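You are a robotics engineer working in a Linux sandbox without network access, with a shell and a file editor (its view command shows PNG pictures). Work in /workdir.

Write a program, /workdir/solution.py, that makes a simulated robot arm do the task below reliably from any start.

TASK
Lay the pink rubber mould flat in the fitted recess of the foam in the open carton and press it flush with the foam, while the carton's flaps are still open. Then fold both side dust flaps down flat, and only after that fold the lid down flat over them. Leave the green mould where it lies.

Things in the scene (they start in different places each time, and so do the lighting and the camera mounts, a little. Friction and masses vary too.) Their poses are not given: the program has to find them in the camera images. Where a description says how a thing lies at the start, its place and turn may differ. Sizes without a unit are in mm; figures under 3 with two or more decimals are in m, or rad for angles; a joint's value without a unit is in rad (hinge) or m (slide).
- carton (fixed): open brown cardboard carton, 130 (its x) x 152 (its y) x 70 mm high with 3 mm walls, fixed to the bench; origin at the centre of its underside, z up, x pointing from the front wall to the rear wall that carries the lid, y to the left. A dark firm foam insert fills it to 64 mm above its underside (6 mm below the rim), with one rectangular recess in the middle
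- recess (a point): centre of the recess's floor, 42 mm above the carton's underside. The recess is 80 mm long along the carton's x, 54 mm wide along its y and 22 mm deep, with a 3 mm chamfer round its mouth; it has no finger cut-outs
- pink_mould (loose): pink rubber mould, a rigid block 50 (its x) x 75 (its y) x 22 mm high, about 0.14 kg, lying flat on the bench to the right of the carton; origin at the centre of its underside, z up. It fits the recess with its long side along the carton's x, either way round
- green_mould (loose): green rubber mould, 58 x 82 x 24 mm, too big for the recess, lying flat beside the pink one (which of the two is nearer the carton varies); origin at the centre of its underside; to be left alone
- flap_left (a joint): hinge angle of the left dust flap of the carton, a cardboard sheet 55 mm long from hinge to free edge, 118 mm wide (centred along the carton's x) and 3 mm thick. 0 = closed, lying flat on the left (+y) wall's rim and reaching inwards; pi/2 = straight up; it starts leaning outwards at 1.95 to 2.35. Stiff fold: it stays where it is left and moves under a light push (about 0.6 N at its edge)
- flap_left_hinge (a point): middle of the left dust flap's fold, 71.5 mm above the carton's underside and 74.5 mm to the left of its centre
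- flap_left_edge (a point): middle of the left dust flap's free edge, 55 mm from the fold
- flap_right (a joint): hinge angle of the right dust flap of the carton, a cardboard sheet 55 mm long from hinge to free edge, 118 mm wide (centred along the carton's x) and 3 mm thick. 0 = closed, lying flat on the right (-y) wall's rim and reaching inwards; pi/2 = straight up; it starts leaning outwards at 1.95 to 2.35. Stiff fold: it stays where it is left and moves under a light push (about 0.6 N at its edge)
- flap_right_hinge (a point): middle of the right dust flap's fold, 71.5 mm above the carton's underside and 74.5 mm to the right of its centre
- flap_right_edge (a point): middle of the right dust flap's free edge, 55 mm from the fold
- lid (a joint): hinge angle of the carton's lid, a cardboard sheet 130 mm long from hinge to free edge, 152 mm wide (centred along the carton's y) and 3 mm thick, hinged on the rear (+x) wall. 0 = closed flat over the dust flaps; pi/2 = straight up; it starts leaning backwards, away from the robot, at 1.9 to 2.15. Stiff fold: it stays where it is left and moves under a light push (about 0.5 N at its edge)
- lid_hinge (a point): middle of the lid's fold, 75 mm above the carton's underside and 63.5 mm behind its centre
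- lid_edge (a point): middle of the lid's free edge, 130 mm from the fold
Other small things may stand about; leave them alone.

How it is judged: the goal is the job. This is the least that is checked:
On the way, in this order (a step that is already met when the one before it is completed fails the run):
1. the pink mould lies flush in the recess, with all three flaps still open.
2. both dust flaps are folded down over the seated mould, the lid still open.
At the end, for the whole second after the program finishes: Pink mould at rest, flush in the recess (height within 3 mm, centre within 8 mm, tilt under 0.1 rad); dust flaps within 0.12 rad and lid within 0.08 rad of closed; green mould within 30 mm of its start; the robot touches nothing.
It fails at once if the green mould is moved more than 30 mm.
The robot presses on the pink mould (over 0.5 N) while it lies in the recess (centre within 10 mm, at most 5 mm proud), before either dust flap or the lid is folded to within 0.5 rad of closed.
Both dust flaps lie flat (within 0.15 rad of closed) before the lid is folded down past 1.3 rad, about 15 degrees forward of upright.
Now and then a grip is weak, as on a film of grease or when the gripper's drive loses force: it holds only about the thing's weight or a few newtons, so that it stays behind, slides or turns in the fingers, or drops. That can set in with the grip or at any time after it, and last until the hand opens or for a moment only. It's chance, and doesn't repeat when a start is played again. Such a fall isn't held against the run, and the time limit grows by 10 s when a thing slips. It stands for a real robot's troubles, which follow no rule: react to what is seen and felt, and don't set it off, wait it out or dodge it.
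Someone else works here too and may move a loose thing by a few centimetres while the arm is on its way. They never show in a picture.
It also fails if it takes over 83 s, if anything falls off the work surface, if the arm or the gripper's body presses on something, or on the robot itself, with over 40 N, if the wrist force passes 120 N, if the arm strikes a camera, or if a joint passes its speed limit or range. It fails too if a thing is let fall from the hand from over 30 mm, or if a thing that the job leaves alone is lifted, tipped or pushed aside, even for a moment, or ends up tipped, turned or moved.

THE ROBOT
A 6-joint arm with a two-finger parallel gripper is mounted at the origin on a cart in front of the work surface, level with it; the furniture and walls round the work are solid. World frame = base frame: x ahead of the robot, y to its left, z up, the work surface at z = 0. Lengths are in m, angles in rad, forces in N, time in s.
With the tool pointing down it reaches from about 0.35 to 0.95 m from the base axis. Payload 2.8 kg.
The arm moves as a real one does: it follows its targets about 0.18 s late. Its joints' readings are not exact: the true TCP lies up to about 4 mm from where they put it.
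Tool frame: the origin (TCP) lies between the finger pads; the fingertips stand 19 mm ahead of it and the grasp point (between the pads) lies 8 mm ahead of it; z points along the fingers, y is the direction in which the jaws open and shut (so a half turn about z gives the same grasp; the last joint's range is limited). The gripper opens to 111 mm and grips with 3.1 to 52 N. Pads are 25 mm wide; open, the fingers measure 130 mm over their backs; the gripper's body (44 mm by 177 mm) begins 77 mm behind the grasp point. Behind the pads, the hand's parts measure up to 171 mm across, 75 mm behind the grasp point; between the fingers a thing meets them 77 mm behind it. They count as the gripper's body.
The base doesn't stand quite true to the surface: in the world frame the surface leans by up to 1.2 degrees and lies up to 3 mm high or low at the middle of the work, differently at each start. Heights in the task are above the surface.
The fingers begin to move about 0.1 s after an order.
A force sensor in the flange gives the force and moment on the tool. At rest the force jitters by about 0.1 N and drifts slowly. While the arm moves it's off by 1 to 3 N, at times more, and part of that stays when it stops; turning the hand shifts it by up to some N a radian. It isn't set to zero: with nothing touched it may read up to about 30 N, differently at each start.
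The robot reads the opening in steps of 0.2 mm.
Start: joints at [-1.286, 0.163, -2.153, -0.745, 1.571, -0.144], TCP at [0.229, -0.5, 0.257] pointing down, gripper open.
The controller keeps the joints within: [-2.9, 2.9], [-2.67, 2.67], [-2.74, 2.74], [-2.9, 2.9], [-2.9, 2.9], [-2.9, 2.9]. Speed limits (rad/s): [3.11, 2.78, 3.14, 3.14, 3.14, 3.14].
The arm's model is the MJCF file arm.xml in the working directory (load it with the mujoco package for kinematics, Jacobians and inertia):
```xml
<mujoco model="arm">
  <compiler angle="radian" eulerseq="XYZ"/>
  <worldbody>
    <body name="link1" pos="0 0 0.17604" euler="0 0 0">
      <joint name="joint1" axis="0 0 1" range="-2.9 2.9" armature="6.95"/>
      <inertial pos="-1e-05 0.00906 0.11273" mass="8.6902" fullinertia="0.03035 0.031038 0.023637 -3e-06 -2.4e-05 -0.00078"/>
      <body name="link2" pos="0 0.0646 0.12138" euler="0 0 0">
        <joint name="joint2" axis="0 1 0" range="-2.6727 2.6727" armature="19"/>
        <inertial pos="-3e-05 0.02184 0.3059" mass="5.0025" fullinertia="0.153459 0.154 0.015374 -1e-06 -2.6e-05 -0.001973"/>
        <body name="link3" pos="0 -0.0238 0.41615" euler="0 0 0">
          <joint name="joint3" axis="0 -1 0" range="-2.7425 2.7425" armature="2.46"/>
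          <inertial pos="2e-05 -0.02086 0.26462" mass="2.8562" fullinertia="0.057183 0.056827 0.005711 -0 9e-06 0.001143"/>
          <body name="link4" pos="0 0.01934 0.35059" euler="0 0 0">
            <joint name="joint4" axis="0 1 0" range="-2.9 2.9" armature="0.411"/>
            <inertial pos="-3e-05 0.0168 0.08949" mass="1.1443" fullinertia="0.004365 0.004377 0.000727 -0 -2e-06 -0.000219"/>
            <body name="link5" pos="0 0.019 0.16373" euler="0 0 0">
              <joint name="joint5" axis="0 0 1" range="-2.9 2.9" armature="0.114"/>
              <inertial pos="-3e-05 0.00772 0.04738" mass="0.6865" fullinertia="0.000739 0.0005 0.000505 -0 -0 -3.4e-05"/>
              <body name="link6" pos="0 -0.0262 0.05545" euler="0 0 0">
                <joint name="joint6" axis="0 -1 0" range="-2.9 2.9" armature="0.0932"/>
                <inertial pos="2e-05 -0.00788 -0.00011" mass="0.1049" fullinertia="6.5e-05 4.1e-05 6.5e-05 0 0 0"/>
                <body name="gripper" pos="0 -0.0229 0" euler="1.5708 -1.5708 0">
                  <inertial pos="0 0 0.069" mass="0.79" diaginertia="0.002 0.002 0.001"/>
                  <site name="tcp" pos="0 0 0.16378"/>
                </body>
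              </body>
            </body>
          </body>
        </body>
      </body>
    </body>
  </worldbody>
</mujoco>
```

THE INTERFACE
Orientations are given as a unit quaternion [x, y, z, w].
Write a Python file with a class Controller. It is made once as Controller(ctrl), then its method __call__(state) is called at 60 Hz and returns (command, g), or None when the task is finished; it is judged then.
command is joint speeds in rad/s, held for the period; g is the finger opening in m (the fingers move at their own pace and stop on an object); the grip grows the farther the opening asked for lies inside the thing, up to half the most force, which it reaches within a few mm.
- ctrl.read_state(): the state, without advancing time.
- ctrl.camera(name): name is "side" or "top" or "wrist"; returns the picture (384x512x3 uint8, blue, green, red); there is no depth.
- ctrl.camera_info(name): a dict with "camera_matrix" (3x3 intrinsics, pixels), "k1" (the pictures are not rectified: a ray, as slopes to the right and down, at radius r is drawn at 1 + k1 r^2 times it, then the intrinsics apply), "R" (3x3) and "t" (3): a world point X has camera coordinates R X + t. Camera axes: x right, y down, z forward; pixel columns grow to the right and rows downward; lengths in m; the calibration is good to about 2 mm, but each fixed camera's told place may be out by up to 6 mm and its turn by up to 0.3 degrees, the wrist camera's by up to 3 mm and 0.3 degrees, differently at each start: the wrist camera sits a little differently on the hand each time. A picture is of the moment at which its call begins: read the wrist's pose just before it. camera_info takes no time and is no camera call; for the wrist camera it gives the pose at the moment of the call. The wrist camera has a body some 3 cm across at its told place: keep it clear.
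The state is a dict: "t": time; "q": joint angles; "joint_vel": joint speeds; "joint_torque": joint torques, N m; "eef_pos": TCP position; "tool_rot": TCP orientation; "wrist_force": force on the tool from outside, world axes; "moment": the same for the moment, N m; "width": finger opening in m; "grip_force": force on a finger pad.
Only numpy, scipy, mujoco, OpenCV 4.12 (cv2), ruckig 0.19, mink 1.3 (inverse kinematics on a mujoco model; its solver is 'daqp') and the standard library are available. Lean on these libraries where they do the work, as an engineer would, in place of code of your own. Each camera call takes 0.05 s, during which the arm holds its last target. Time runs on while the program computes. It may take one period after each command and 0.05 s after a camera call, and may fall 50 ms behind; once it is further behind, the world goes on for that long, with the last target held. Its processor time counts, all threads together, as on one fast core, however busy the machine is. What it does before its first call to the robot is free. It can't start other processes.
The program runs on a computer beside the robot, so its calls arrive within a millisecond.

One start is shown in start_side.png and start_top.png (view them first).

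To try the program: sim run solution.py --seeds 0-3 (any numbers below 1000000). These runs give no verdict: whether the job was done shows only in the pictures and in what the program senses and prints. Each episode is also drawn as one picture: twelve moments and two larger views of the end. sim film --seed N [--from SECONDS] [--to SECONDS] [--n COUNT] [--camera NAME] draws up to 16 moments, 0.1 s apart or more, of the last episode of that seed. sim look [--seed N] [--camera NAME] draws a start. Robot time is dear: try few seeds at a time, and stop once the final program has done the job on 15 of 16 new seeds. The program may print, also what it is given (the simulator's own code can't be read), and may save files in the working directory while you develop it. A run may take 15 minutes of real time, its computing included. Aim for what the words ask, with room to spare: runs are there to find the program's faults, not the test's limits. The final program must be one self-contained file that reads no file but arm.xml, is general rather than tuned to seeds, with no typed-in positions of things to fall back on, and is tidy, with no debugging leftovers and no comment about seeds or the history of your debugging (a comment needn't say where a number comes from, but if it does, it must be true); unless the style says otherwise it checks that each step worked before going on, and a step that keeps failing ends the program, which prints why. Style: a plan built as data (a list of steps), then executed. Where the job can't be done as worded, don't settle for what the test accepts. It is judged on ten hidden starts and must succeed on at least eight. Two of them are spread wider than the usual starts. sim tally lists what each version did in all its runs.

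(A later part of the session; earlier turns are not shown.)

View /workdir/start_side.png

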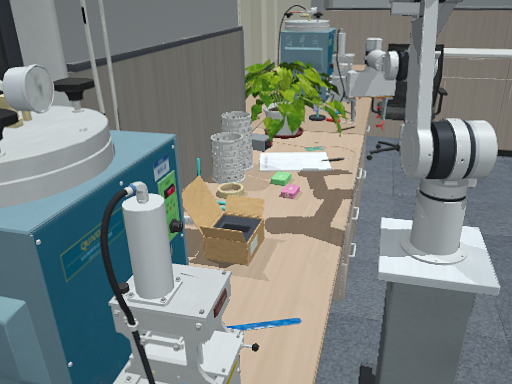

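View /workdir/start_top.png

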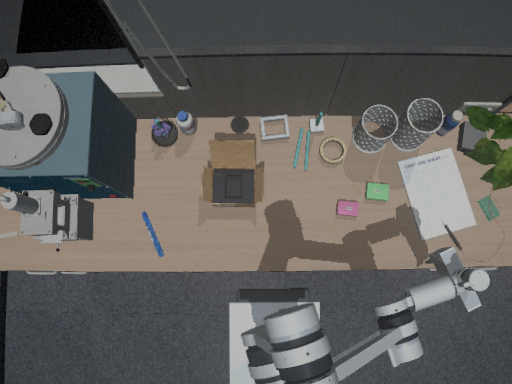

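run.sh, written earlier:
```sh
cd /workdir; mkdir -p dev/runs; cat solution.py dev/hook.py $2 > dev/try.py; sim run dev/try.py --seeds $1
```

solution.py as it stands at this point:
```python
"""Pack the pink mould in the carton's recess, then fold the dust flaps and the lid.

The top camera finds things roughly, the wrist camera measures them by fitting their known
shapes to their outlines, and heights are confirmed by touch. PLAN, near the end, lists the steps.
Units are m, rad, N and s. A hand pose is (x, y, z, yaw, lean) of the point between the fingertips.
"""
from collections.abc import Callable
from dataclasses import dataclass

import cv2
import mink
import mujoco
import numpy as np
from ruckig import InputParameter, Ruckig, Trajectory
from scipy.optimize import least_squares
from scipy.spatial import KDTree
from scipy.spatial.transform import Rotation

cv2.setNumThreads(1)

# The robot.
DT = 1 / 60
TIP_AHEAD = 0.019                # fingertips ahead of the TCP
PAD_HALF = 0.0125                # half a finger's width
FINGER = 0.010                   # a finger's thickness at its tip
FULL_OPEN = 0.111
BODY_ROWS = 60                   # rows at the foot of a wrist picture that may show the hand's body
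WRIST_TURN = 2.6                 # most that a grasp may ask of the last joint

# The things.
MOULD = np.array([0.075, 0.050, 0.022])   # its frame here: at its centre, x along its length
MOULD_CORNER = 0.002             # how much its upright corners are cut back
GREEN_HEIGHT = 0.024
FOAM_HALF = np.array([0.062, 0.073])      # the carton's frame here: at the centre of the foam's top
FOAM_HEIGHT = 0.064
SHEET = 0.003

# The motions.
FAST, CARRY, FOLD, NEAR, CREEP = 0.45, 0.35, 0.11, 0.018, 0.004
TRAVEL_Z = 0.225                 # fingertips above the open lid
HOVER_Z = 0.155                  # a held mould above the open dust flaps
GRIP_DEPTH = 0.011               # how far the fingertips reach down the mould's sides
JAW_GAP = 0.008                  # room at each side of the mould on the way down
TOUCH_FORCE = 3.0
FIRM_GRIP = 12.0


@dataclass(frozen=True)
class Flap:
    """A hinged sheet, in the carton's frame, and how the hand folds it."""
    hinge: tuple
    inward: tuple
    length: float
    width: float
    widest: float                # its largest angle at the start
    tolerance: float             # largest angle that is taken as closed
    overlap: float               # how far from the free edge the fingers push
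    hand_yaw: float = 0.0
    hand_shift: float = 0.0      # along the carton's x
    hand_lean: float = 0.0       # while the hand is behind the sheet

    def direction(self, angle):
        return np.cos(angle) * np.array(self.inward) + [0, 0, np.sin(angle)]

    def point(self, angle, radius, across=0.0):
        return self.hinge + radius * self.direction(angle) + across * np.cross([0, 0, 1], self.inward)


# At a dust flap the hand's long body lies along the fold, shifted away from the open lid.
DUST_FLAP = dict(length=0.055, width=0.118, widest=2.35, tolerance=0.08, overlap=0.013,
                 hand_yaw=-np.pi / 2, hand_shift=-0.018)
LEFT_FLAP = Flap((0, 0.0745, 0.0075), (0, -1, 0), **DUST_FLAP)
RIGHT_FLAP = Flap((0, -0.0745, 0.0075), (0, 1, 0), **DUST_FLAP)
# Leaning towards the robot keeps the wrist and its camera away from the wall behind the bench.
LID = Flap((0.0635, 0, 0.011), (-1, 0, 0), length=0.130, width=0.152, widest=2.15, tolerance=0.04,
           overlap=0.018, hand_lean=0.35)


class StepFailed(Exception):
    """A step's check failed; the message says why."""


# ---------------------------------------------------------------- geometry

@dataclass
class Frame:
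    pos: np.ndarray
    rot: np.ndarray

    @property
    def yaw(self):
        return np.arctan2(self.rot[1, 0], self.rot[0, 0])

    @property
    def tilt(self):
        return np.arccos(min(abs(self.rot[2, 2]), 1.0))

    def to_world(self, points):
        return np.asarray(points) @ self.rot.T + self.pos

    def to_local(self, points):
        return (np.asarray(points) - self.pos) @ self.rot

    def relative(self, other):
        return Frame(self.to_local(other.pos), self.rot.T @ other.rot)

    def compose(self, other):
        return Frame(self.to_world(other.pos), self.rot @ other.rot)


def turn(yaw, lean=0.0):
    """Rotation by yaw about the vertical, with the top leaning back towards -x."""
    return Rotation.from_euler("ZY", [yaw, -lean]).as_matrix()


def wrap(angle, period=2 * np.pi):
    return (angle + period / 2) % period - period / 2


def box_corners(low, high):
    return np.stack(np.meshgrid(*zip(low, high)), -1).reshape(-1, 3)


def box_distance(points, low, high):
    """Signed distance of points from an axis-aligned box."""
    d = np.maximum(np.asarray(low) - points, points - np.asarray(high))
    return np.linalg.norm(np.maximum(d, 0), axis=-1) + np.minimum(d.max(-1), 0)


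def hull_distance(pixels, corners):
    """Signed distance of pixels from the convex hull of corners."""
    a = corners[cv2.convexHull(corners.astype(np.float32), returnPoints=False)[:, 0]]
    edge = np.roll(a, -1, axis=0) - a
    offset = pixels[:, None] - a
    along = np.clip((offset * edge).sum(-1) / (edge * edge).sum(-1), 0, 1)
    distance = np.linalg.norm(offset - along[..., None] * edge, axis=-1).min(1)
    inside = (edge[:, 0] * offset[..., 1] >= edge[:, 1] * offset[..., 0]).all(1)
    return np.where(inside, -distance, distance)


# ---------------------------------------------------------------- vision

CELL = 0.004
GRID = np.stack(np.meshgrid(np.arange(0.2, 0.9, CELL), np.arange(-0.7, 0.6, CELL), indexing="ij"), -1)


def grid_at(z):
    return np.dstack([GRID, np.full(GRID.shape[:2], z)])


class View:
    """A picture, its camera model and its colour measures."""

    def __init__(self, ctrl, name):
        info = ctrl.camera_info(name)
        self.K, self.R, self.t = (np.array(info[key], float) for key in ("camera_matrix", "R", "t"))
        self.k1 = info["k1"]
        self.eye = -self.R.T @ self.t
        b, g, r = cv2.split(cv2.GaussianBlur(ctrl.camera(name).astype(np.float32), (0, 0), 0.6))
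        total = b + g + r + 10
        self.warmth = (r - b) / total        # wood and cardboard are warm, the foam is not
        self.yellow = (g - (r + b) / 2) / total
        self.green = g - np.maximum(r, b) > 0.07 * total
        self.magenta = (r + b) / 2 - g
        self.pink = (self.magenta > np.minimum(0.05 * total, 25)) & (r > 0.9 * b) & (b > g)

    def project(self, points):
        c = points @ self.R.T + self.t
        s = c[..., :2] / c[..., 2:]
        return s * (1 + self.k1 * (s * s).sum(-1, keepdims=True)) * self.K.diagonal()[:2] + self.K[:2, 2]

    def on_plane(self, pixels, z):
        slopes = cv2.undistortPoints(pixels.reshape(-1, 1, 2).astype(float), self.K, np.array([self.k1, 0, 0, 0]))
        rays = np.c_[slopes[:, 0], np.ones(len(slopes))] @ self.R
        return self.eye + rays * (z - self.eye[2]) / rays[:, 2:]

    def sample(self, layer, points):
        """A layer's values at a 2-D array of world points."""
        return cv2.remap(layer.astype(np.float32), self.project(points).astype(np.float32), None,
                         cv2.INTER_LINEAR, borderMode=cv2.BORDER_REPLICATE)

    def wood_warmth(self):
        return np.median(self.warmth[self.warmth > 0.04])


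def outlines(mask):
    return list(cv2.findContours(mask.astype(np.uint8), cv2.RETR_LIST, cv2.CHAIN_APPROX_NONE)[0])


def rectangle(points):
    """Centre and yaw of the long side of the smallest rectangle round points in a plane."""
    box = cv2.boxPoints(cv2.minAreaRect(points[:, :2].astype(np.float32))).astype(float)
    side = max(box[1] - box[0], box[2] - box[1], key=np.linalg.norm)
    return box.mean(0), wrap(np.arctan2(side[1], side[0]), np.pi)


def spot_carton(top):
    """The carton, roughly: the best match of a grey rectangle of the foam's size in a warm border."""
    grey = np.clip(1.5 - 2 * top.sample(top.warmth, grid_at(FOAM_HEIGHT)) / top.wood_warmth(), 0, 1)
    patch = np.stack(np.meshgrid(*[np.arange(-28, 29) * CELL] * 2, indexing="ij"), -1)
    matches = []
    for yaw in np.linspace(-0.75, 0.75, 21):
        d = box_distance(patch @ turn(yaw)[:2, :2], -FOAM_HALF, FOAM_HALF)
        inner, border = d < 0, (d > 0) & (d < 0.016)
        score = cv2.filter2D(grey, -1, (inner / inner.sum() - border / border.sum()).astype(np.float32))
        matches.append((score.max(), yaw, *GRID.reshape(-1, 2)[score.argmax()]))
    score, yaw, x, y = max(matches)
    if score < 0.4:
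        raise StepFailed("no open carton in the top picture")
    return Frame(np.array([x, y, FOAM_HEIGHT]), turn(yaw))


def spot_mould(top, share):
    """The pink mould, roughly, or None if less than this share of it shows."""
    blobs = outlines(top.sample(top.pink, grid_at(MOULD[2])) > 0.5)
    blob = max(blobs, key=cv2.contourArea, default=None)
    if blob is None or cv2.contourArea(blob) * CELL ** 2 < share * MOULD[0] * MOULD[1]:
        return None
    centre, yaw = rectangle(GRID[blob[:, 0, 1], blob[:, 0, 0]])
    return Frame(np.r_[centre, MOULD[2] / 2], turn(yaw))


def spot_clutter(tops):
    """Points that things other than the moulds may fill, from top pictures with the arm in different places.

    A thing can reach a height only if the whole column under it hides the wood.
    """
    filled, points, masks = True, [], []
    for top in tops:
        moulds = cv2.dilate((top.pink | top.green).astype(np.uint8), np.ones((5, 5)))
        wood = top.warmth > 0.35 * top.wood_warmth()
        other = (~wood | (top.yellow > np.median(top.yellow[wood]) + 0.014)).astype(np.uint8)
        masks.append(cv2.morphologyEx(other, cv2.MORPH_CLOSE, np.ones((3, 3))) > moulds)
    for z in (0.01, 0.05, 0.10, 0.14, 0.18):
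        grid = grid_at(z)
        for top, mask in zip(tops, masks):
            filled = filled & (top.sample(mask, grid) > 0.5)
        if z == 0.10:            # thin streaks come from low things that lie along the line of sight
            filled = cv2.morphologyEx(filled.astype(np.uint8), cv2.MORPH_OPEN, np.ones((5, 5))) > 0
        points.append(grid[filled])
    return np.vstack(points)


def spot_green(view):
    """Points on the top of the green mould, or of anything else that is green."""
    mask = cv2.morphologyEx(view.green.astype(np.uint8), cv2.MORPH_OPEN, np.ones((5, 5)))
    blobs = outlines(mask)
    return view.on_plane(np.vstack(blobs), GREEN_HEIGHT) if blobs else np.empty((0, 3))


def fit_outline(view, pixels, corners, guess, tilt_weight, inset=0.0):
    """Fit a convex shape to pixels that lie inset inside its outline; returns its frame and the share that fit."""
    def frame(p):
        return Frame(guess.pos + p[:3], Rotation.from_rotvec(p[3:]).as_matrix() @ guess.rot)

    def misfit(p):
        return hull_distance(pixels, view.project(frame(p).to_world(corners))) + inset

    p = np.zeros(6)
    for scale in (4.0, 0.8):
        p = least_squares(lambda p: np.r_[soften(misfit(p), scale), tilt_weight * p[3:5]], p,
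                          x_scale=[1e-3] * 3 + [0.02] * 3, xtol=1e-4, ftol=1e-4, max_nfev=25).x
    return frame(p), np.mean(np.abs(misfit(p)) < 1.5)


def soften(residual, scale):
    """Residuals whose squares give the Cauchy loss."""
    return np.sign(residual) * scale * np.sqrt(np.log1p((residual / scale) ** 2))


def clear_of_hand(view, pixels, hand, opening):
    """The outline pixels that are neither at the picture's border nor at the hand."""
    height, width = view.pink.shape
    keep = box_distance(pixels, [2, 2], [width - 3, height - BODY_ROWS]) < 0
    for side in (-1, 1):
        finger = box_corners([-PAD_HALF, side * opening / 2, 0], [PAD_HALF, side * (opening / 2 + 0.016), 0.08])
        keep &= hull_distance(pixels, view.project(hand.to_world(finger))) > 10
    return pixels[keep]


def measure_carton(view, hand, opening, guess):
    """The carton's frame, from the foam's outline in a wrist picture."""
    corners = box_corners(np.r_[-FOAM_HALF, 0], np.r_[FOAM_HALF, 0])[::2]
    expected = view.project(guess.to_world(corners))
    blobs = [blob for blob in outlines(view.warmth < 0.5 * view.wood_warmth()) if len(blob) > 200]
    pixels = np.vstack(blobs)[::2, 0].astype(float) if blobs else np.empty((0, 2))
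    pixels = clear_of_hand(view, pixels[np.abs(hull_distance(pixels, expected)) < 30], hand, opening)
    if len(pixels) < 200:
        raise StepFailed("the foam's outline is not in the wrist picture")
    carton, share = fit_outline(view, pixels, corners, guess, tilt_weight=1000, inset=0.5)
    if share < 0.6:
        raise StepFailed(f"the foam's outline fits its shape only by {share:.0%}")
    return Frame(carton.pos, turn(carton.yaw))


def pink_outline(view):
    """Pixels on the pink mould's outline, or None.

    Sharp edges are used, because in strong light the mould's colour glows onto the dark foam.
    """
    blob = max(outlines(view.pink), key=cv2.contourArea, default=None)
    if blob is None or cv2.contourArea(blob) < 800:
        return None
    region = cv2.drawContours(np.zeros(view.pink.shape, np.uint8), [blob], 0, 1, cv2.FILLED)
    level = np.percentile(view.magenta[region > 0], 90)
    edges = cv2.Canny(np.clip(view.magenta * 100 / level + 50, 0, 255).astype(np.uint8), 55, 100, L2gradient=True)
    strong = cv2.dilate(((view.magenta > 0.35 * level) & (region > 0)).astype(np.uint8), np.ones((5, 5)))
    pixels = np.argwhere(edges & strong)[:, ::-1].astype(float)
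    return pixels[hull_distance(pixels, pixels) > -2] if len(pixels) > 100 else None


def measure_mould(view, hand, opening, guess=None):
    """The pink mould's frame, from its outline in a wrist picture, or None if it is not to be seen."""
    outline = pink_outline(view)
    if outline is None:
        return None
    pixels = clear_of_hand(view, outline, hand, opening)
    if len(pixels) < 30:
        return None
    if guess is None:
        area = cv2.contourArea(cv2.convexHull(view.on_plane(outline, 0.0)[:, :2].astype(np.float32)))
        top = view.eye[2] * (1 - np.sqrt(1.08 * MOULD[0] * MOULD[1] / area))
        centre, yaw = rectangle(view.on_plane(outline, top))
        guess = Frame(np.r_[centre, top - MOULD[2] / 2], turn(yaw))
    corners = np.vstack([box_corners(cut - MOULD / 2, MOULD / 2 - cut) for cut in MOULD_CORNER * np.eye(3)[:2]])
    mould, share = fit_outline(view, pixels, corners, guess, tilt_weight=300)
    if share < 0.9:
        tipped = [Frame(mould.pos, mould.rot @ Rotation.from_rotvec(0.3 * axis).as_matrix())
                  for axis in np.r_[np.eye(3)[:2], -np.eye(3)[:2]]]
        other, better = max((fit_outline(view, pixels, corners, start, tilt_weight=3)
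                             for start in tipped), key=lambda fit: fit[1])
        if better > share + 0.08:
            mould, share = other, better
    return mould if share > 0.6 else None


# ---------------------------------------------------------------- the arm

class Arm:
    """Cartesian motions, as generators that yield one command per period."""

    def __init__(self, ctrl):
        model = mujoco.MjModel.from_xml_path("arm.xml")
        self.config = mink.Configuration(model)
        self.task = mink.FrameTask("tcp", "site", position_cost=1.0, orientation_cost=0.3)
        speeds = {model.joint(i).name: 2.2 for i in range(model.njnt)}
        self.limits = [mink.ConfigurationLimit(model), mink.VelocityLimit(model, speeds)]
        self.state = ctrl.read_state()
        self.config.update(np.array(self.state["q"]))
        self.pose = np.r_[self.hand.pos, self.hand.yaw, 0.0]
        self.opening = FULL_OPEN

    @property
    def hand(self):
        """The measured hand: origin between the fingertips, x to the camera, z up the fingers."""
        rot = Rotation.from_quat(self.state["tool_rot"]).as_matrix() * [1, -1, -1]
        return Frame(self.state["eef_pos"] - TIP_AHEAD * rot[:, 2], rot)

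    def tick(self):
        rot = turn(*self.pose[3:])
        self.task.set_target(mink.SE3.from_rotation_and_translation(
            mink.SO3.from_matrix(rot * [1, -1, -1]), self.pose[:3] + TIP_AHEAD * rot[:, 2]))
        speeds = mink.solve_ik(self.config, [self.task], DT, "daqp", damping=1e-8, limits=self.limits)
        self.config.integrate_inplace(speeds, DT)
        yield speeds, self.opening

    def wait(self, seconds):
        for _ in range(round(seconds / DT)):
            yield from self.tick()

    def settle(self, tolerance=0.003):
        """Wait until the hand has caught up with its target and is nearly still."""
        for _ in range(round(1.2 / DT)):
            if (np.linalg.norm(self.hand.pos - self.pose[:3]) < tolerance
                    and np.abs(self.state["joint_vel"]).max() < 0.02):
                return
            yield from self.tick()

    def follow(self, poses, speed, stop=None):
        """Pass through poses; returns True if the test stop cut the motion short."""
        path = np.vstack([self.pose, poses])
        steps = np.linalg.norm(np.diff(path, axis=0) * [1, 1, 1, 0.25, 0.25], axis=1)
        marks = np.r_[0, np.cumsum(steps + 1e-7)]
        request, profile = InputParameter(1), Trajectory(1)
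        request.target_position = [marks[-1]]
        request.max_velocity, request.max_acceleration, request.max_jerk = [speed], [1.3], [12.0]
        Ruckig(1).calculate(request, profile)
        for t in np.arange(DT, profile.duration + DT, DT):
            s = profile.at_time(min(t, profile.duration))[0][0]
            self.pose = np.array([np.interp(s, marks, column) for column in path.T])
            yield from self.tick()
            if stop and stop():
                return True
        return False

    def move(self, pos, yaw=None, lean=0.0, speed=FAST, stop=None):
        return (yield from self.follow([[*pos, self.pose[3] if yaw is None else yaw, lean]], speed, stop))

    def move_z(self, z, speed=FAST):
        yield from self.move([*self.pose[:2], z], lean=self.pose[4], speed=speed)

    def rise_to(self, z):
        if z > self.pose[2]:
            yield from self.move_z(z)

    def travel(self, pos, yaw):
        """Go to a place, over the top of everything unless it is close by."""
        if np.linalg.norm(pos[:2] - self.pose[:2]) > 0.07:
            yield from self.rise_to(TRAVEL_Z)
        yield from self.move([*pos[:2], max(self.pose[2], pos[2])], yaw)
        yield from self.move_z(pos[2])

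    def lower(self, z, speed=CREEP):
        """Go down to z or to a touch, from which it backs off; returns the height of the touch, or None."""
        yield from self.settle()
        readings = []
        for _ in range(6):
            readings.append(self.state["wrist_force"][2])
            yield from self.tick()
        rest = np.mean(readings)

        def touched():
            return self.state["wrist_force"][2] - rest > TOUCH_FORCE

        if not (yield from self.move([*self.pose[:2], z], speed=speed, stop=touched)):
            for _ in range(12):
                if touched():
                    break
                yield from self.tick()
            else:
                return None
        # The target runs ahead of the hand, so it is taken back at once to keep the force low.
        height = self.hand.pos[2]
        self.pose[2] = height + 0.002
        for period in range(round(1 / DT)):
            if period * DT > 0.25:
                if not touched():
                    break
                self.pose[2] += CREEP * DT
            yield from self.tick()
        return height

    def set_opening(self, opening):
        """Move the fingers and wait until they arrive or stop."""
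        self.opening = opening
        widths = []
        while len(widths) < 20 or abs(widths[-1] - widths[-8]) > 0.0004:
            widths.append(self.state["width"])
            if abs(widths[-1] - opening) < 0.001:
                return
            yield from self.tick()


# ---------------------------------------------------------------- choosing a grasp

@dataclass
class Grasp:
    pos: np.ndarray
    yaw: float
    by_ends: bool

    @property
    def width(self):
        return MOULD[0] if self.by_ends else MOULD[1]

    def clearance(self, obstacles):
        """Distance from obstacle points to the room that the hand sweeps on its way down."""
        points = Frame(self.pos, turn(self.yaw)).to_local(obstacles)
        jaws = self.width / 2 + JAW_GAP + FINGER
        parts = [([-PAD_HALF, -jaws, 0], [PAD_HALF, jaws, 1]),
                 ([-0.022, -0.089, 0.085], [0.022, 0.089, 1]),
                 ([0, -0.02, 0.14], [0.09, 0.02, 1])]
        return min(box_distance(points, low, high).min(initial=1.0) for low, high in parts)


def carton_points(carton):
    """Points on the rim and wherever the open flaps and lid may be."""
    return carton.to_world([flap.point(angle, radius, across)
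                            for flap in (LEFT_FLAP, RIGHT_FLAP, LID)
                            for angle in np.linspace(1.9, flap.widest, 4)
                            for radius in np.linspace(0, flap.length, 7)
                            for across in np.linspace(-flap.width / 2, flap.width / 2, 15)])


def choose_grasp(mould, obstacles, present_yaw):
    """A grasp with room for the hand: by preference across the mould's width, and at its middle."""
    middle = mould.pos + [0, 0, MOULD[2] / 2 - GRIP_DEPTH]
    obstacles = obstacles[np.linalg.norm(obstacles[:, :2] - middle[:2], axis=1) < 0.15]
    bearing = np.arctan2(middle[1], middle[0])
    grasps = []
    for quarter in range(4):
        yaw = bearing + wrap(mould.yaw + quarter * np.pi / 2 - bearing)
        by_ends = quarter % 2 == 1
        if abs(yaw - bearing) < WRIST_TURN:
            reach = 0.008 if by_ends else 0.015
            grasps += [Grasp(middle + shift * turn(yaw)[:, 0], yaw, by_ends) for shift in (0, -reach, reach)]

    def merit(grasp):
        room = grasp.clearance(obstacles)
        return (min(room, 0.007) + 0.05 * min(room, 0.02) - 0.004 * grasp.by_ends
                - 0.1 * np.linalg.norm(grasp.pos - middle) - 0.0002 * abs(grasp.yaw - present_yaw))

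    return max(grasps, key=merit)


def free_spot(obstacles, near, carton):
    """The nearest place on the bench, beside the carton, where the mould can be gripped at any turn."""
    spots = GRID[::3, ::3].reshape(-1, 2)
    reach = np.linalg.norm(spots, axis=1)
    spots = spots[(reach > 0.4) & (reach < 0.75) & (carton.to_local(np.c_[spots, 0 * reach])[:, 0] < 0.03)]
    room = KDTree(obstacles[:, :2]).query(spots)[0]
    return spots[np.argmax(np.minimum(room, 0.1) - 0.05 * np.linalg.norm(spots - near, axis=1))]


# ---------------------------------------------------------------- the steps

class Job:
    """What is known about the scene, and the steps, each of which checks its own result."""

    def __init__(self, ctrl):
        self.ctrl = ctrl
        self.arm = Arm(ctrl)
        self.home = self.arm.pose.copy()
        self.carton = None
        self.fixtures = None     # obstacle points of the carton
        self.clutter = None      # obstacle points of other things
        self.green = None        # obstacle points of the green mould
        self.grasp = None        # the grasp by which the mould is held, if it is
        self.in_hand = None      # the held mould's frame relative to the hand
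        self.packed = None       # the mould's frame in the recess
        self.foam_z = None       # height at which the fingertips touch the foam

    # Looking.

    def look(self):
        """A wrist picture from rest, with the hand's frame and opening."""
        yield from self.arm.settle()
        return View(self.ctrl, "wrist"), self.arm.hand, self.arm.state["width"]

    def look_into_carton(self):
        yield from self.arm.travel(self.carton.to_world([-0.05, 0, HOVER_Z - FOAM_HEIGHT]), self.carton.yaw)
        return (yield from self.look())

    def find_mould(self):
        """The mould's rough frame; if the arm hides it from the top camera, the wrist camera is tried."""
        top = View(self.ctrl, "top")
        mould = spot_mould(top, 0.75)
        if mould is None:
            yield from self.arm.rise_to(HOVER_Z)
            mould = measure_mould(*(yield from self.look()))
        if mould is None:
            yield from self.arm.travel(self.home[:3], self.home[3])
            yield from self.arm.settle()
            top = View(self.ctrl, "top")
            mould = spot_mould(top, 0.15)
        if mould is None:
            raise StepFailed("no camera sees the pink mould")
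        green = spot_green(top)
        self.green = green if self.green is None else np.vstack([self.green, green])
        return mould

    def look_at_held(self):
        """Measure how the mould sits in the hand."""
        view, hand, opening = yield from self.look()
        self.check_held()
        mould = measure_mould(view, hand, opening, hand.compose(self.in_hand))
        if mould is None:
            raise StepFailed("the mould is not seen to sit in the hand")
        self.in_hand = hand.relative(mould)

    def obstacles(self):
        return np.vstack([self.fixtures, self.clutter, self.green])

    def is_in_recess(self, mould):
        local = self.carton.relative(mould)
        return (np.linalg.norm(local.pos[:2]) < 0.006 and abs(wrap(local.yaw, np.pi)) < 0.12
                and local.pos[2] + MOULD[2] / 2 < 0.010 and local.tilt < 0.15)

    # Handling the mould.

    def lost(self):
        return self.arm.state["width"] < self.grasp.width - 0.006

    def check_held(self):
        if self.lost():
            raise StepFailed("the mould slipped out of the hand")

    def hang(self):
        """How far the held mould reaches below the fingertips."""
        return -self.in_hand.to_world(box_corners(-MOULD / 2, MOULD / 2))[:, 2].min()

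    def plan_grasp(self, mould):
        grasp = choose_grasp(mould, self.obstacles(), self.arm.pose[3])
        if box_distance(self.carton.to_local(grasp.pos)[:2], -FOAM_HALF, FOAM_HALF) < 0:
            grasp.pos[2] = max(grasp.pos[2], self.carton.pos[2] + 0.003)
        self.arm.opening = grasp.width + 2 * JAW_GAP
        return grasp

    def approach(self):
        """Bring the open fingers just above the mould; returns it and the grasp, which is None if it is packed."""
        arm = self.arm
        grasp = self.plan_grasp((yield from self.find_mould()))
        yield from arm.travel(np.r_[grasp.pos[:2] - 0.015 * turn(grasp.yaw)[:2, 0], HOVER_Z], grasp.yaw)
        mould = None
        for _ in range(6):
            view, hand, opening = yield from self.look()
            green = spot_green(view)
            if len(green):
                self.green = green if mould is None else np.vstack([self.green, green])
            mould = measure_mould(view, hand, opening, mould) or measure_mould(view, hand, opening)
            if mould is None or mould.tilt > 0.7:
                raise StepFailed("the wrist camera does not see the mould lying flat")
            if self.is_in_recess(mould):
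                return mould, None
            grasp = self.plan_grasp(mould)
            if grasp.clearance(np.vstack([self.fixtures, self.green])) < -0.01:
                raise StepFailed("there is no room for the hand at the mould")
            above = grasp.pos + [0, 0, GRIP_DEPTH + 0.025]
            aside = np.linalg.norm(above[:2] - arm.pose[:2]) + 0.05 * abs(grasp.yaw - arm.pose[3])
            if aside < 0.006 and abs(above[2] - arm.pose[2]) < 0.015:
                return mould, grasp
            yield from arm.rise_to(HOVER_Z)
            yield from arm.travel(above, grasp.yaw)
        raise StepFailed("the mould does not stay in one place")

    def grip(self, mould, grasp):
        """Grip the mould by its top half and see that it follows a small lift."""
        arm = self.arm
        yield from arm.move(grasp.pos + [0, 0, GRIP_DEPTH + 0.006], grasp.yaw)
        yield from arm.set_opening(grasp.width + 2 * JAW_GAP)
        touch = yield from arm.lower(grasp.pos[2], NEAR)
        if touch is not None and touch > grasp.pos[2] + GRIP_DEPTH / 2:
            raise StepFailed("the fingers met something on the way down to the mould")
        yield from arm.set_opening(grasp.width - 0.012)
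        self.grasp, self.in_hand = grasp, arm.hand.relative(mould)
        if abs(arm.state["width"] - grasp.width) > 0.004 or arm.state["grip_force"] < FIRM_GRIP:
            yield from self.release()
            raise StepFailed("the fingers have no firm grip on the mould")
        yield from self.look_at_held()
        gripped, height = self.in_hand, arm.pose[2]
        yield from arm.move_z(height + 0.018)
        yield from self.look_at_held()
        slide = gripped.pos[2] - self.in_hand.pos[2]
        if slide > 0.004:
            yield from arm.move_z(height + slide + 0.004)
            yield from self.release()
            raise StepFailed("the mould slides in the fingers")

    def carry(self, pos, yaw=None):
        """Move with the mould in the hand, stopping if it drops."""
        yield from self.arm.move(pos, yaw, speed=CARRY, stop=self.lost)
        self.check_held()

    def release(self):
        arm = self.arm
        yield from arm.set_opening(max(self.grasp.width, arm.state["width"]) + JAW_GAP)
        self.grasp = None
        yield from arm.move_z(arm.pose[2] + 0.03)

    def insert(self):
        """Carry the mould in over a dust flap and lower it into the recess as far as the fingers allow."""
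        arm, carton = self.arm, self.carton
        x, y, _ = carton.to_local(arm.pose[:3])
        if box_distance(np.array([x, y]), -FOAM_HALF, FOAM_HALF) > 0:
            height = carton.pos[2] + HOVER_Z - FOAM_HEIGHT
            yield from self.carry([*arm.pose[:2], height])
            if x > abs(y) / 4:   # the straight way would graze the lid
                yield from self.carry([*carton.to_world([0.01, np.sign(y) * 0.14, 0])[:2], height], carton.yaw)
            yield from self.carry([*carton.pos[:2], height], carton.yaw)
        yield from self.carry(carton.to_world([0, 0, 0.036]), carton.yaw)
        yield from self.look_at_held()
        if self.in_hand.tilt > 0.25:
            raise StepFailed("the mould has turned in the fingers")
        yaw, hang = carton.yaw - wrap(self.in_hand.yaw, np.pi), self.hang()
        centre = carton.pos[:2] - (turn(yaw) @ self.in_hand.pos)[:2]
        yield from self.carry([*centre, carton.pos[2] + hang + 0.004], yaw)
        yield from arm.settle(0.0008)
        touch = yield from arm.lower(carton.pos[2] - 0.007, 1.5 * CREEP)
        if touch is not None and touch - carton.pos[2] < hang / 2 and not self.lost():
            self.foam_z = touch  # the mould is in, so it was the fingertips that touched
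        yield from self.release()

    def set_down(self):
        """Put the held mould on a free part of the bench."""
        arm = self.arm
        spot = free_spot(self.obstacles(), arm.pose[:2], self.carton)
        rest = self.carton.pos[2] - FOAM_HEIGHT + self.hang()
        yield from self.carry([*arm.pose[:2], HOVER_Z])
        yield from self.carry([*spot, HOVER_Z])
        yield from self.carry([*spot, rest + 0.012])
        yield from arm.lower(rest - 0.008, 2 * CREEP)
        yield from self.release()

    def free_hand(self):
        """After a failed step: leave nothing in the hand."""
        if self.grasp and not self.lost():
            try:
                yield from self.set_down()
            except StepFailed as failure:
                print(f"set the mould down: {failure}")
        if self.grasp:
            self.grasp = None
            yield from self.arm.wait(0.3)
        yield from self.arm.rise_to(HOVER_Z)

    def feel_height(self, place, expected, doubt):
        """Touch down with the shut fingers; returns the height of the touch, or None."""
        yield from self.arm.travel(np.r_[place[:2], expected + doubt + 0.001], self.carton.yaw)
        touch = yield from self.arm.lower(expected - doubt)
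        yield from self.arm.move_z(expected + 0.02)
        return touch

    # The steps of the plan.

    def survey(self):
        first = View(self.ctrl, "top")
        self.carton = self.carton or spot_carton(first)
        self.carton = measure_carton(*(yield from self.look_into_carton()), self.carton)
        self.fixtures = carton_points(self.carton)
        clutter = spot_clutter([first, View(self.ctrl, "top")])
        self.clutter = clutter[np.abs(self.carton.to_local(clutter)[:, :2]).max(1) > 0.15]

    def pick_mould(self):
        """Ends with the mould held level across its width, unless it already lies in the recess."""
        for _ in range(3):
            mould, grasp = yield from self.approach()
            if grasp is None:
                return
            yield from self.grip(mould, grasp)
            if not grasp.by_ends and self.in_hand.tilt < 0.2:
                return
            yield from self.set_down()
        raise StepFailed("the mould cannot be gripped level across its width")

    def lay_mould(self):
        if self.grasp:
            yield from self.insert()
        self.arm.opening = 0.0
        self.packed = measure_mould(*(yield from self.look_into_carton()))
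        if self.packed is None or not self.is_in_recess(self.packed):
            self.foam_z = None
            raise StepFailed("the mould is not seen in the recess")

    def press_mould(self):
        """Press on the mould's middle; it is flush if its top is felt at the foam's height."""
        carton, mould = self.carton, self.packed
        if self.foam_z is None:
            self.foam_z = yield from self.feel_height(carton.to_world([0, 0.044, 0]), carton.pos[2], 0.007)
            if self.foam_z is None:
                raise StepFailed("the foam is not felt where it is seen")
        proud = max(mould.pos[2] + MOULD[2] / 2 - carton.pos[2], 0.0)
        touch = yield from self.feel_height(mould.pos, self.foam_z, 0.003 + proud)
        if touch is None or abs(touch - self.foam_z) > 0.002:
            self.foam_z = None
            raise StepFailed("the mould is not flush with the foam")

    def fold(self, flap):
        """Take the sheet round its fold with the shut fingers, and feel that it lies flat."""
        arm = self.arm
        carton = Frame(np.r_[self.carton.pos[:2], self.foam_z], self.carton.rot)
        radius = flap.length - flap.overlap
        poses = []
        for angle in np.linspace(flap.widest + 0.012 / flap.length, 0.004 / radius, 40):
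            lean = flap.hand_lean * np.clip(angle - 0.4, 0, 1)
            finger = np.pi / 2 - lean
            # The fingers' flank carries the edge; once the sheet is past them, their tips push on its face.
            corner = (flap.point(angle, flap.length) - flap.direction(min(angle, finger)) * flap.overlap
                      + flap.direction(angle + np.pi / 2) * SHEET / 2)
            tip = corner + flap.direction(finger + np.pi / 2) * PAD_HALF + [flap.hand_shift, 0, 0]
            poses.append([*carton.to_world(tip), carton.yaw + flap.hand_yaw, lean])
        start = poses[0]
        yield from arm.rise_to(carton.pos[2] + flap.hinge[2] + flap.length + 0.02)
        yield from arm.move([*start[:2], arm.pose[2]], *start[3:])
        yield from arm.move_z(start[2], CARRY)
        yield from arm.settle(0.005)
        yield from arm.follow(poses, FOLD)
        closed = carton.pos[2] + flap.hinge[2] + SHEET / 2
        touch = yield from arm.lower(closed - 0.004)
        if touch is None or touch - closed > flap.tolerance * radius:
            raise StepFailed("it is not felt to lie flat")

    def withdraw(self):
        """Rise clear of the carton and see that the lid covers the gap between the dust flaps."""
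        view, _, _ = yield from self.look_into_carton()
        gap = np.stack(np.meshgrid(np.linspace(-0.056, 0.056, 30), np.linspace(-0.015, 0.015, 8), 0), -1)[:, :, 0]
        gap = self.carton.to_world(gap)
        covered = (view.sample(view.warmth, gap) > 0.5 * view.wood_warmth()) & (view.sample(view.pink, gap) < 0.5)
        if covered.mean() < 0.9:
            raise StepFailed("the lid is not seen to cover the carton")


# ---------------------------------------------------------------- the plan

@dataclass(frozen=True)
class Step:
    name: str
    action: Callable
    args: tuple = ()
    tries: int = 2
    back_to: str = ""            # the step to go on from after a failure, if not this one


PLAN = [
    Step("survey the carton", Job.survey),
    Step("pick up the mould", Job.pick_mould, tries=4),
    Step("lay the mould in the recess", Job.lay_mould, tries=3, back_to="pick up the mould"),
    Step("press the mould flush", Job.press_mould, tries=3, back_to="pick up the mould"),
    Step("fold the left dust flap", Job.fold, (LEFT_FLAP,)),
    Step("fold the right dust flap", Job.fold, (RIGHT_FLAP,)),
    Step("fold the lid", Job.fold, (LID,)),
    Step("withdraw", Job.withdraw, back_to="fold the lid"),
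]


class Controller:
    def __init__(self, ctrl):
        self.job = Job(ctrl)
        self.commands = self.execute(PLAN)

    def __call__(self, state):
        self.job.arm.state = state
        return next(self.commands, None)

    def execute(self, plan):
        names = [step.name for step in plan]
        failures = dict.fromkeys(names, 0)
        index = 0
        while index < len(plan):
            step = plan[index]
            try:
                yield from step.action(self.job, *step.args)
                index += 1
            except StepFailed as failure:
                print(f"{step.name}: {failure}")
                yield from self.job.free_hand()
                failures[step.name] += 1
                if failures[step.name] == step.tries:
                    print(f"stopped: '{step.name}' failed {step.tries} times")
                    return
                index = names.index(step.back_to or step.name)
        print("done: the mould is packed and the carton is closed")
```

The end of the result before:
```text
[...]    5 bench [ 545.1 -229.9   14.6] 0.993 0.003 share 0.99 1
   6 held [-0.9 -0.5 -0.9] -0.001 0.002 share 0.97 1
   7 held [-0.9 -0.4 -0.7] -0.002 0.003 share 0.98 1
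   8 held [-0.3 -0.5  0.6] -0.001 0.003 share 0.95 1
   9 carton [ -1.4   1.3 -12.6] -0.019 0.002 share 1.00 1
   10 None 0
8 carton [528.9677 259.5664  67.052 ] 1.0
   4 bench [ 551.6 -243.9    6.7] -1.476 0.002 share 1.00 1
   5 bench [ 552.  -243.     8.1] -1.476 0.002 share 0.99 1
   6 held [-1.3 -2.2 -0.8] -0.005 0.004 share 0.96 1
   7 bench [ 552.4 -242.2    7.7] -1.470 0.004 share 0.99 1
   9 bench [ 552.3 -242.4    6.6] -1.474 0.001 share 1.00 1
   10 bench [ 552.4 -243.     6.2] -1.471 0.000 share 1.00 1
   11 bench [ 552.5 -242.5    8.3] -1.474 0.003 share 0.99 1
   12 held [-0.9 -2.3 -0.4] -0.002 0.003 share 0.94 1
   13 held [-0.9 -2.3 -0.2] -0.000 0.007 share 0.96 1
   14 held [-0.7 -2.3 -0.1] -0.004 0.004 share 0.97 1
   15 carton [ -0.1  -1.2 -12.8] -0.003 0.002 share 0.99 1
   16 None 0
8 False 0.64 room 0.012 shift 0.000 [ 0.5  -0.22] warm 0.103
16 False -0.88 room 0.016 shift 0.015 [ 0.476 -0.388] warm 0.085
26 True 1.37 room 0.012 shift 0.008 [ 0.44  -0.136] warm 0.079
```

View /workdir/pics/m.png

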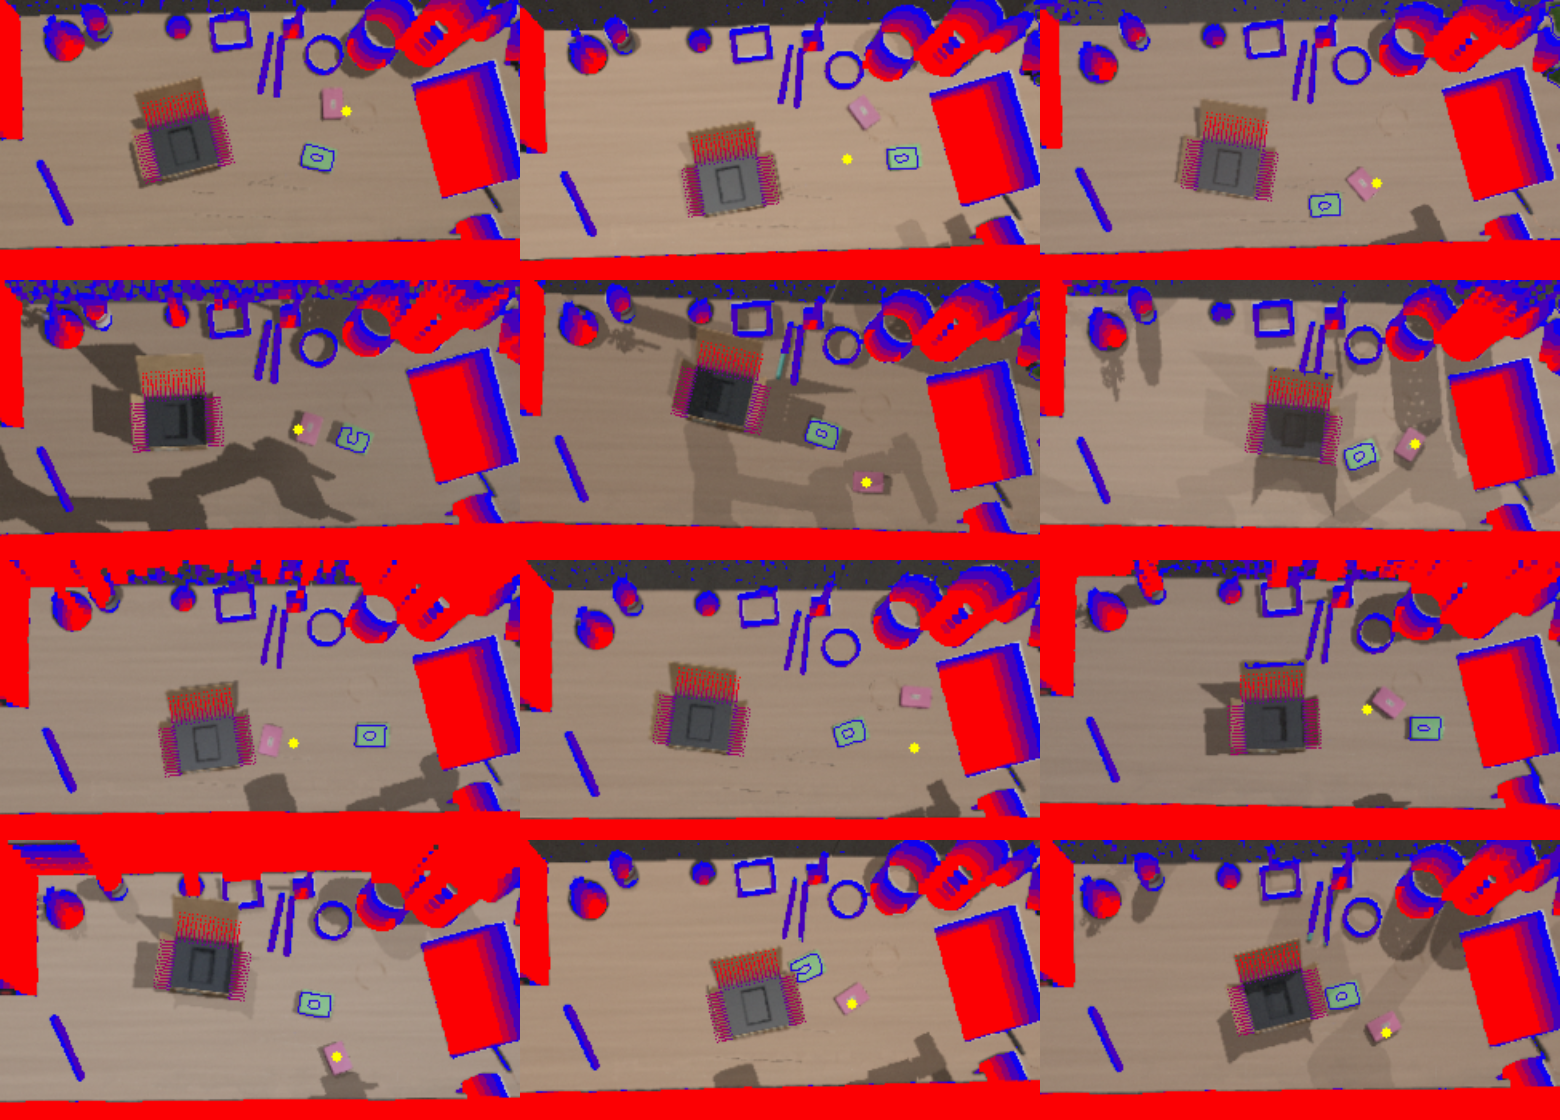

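```bash
cd /workdir; sed -i 's/corners, guess, tilt_weight=300)/corners, guess, tilt_weight=300, inset=0.2)/; s/corners, start, tilt_weight=3)/corners, start, tilt_weight=3, inset=0.2)/; s/tilt_weight, inset=0.0)/tilt_weight, inset)/' solution.py
mk(){ cat > dev/tam_$1.py <<E
def tamper(s,st,r):
    j=s.job
    if 'T' not in _S and j.grasp and not j.grasp.by_ends:
        x,y,z=j.carton.to_local(j.arm.hand.pos)
        if $2: _S['T']=st['t']; print(_t(),'TAMPER',x,y,z)
    if 'T' in _S and st['t']<_S['T']+.2: return r[0],.056
    return r
E
}
mk a "z>.07 and y>-.26"; mk b "z>.07 and y>-.135"; mk c "z>.07 and y>-.05"; mk d "z<.07 and abs(y)<.01"
bash dev/run.sh 9 dev/tam_a.py > dev/a.txt; bash dev/run.sh 2 dev/tam_b.py > dev/b.txt;  bash dev/run.sh 3 dev/tam_c.py > dev/c.txt; cat dev/[abc].txt | grep -v "in hand"
```

```text
seed 9: ran (54.38 s, 0.2 s of it while the program computed)
  peaks (forces smoothed over 0.04 s; joint_speed as a share of its limit): {'wrist_N': 11.73, 'joint_speed': 0.62}; upsets: ['pink_mould was moved 22 mm at 6.2 s']
  printed:
      3.5 fit 1 [0.5191 0.1763 0.0636] yaw 0.143 tilt 0.000 share 0.99
      6.6 fit 4 [ 0.5397 -0.0788  0.0063] yaw -1.101 tilt 0.005 share 1.00
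      8.5 fit 5 [ 0.54   -0.0779  0.0077] yaw -1.096 tilt 0.005 share 0.98
     10.5 lower 0.0247..0.0077 None F [ 0.7  0.1 -1.9]
     10.9 fit 6 [ 0.5383 -0.0789  0.0103] yaw -1.093 tilt 0.006 share 0.97
     11.7 fit 7 [ 0.5398 -0.0793  0.0299] yaw -1.094 tilt 0.010 share 0.97
     12.4 TAMPER -0.017920045261340542 -0.2534359750492165 0.07084642987126862
    lay the mould in the recess: the mould slipped out of the hand
     13.3 fit 9 [ 0.5225 -0.0716  0.0065] yaw -1.169 tilt 0.000 share 1.00
     14.4 fit 10 [ 0.5225 -0.0694  0.0059] yaw -1.169 tilt 0.002 share 0.99
     15.8 fit 11 [ 0.5224 -0.0691  0.0077] yaw -1.168 tilt 0.002 share 0.99
     17.9 lower 0.0247..0.0077 None F [-0.4  0.6 -1.1]
     18.3 fit 12 [ 0.5205 -0.0701  0.0102] yaw -1.169 tilt 0.003 share 0.98
     19.1 fit 13 [ 0.522  -0.0706  0.0298] yaw -1.167 tilt 0.008 share 0.97
     22.3 fit 14 [0.5211 0.1736 0.1045] yaw 0.144 tilt 0.005 share 0.96
     26.3 lower 0.0748..0.0566 0.0634 F [-0.  -0.2  6.2]
     27.8 fit 15 [0.5218 0.1769 0.052 ] yaw 0.141 tilt 0.001 share 0.99
     31.4 lower 0.0674..0.0604 0.0633 F [-6.2 -1.2 10.4]
     38.1 lower 0.0764..0.0684 0.0722 F [ 0.2 -0.6  5.9]
     43.9 lower 0.0764..0.0684 0.0727 F [-0.5  0.7  6.3]
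     52.0 lower 0.0799..0.0719 0.0761 F [-4.  -0.8  7. ]
    done: the mould is packed and the carton is closed
    saved 9
seed 9 drawn, picture: /workdir/pics/film_13_9.png
1 run
seed 2: ran (41.38 s, 1.01 s of it while the program computed)
  peaks (forces smoothed over 0.04 s; joint_speed as a share of its limit): {'wrist_N': 13.22, 'joint_speed': 0.5}; upsets: ['pink_mould was moved 19 mm at 5.9 s']
  printed:
      3.2 fit 1 [0.5376 0.0325 0.0635] yaw -0.201 tilt 0.000 share 1.00
      6.3 fit 4 [ 0.4444 -0.3538  0.002 ] yaw 0.522 tilt 0.001 share 1.00
      7.8 fit 5 [ 0.444  -0.3542  0.0024] yaw 0.525 tilt 0.003 share 0.99
     10.0 lower 0.0194..0.0024 None F [0.5 0.1 1.2]
     10.4 fit 6 [ 0.4447 -0.3559  0.0032] yaw 0.524 tilt 0.005 share 0.97
    pick up the mould: the mould slipped out of the hand
     12.7 fit 9 [ 0.4445 -0.3608  0.0025] yaw 0.412 tilt 0.001 share 1.00
     13.5 fit 10 [ 0.444  -0.3605  0.001 ] yaw 0.412 tilt 0.001 share 1.00
     14.9 fit 11 [ 0.4439 -0.361   0.0022] yaw 0.415 tilt 0.003 share 1.00
     17.1 lower 0.0192..0.0022 None F [ 0.4 -0.4 -1.3]
     17.4 fit 12 [ 0.4446 -0.3622  0.0034] yaw 0.416 tilt 0.005 share 0.98
     18.2 fit 13 [ 0.4451 -0.364   0.023 ] yaw 0.415 tilt 0.011 share 0.96
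     20.3 TAMPER -0.0036598331756722614 -0.12968394737866668 0.0893924130163417
    lay the mould in the recess: the mould slipped out of the hand
     21.1 fit 15 [0.534  0.021  0.0738] yaw -0.206 tilt 0.000 share 0.82
     21.1 fit 15 [0.5329 0.0208 0.0652] yaw -0.204 tilt 0.601 share 1.00
     21.1 fit 15 [0.5329 0.0208 0.0652] yaw -0.204 tilt 0.602 share 1.00
     21.1 fit 15 [0.5329 0.0208 0.0652] yaw -0.204 tilt 0.601 share 1.00
     22.1 fit 16 [0.5332 0.0205 0.0707] yaw -0.206 tilt 0.000 share 0.80
     22.1 fit 16 [0.5328 0.021  0.0642] yaw -0.204 tilt 0.608 share 1.00
     22.1 fit 16 [0.5329 0.021  0.0642] yaw -0.204 tilt 0.608 share 1.00
     23.4 fit 17 [0.5327 0.0209 0.0642] yaw -0.209 tilt 0.609 share 0.99
     25.5 lower 0.0835..0.0665 None F [-1.  -0.8 -1.6]
    pick up the mould: the fingers have no firm grip on the mould
     27.6 fit 19 [0.5345 0.0227 0.0723] yaw -0.210 tilt 0.000 share 0.77
     27.6 fit 19 [0.5335 0.0235 0.0637] yaw -0.209 tilt 0.541 share 0.99
     27.6 fit 19 [0.5335 0.0235 0.0638] yaw -0.209 tilt 0.541 share 0.99
     27.6 fit 19 [0.5335 0.0235 0.0637] yaw -0.209 tilt 0.540 share 0.99
     28.5 fit 20 [0.5343 0.0229 0.0724] yaw -0.211 tilt 0.001 share 0.82
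     28.5 fit 20 [0.5336 0.0235 0.0634] yaw -0.209 tilt 0.533 share 0.99
     28.5 fit 20 [0.5336 0.0235 0.0634] yaw -0.209 tilt 0.533 share 0.99
     29.8 fit 21 [0.5337 0.0233 0.0639] yaw -0.210 tilt 0.535 share 0.98
     31.9 lower 0.0835..0.0665 None F [-0.1 -0.4 -1.3]
    pick up the mould: the fingers have no firm grip on the mould
     34.0 fit 23 [0.5359 0.0255 0.0736] yaw -0.212 tilt 0.000 share 0.76
     34.0 fit 23 [0.5345 0.0262 0.0638] yaw -0.211 tilt 0.486 share 0.98
     34.0 fit 23 [0.5345 0.0262 0.0638] yaw -0.211 tilt 0.487 share 0.98
     34.0 fit 23 [0.5345 0.0262 0.0638] yaw -0.211 tilt 0.486 share 0.98
     34.7 fit 24 [0.5354 0.0257 0.0735] yaw -0.212 tilt 0.000 share 0.77
     34.7 fit 24 [0.5346 0.0262 0.0636] yaw -0.210 tilt 0.484 share 0.99
     34.7 fit 24 [0.5346 0.0262 0.0636] yaw -0.210 tilt 0.485 share 0.99
     36.1 fit 25 [0.5348 0.0261 0.0639] yaw -0.213 tilt 0.486 share 0.96
     38.1 lower 0.0835..0.0665 None F [-0.3 -0.2  1.3]
    pick up the mould: the fingers have no firm grip on the mould
    stopped: 'pick up the mould' failed 4 times
    saved 10
seed 2 drawn, picture: /workdir/pics/film_14_2.png
1 run
seed 3: ran (43.63 s, 3.27 s of it while the program computed)
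  peaks (forces smoothed over 0.04 s; joint_speed as a share of its limit): {'wrist_N': 34.86, 'joint_speed': 0.58}; upsets: ['pink_mould was moved 25 mm at 0.9 s']
  printed:
      3.5 fit 1 [0.4199 0.1636 0.062 ] yaw 0.047 tilt 0.001 share 1.00
      6.5 fit 4 [ 0.361  -0.2318  0.0009] yaw 0.099 tilt 0.001 share 1.00
      8.1 fit 5 [ 0.3611 -0.2326  0.0017] yaw 0.103 tilt 0.003 share 0.98
     10.2 lower 0.0187..0.0017 None F [ 1.2  0.4 -0.5]
     10.6 fit 6 [ 0.3615 -0.234   0.0048] yaw 0.108 tilt 0.004 share 0.96
     11.3 fit 7 [ 0.363  -0.2353  0.0241] yaw 0.106 tilt 0.008 share 0.96
     13.5 TAMPER -0.008801171248122828 -0.049124384835187676 0.0917107551659321
    lay the mould in the recess: the mould slipped out of the hand
     15.1 fit 9 [0.4224 0.1649 0.0713] yaw 0.039 tilt 0.001 share 0.78
     15.1 fit 9 [0.421  0.1648 0.059 ] yaw 0.040 tilt 0.445 share 0.93
     15.1 fit 9 [0.421  0.1648 0.059 ] yaw 0.040 tilt 0.444 share 0.93
     15.1 fit 9 [0.421  0.1648 0.059 ] yaw 0.040 tilt 0.443 share 0.93
     15.9 fit 10 [0.4223 0.165  0.0707] yaw 0.039 tilt 0.001 share 0.74
     15.9 fit 10 [0.4217 0.1649 0.0593] yaw 0.042 tilt 0.459 share 0.94
     17.5 fit 11 [0.4212 0.1646 0.0587] yaw 0.037 tilt 0.458 share 0.87
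     17.5 fit 11 [0.4212 0.1647 0.0599] yaw 0.036 tilt 0.456 share 0.90
     17.5 fit 11 [0.4212 0.1647 0.0599] yaw 0.036 tilt 0.456 share 0.90
     17.5 fit 11 [0.4212 0.1647 0.0599] yaw 0.036 tilt 0.455 share 0.90
     17.5 fit 11 [0.4212 0.1647 0.0599] yaw 0.036 tilt 0.455 share 0.90
     19.7 lower 0.0820..0.0650 None F [ 0.9 -1.4 -0.8]
    pick up the mould: the fingers have no firm grip on the mould
     21.8 fit 13 [0.4226 0.1641 0.0707] yaw 0.037 tilt 0.001 share 0.77
     21.8 fit 13 [0.4212 0.164  0.0592] yaw 0.036 tilt 0.455 share 0.95
     22.8 fit 14 [0.4225 0.164  0.0714] yaw 0.037 tilt 0.001 share 0.73
     22.8 fit 14 [0.422  0.1641 0.0595] yaw 0.040 tilt 0.465 share 0.97
     24.3 fit 15 [0.4212 0.1636 0.0583] yaw 0.035 tilt 0.464 share 0.80
     26.7 lower 0.0820..0.0650 None F [-0.2  0.4 -1.3]
    pick up the mould: the fingers have no firm grip on the mould
     28.8 fit 17 [0.4225 0.1639 0.0709] yaw 0.041 tilt 0.001 share 0.78
     28.8 fit 17 [0.4213 0.1639 0.0586] yaw 0.040 tilt 0.449 share 0.97
     29.8 fit 18 [0.4224 0.1641 0.0714] yaw 0.044 tilt 0.001 share 0.77
     29.8 fit 18 [0.4218 0.164  0.0591] yaw 0.044 tilt 0.453 share 0.99
     31.4 fit 19 [0.4213 0.1636 0.0585] yaw 0.037 tilt 0.452 share 0.83
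     33.7 lower 0.0820..0.0650 None F [-0.4  0.9  0.8]
    pick up the mould: the fingers have no firm grip on the mould
     35.8 fit 21 [0.4223 0.1639 0.071 ] yaw 0.040 tilt 0.001 share 0.77
     35.8 fit 21 [0.4215 0.1639 0.0589] yaw 0.041 tilt 0.456 share 0.91
     35.8 fit 21 [0.4215 0.1639 0.0589] yaw 0.041 tilt 0.455 share 0.91
     36.7 fit 22 [0.4223 0.1639 0.0714] yaw 0.043 tilt 0.001 share 0.75
     36.7 fit 22 [0.422  0.164  0.0593] yaw 0.044 tilt 0.456 share 0.94
     38.2 fit 23 [0.4209 0.1634 0.0577] yaw 0.034 tilt 0.455 share 0.78
     40.4 lower 0.0820..0.0650 None F [-1.3 -0.2 -1.4]
    pick up the mould: the fingers have no firm grip on the mould
    stopped: 'pick up the mould' failed 4 times
    saved 11
seed 3 drawn, picture: /workdir/pics/film_15_3.png
1 run
```

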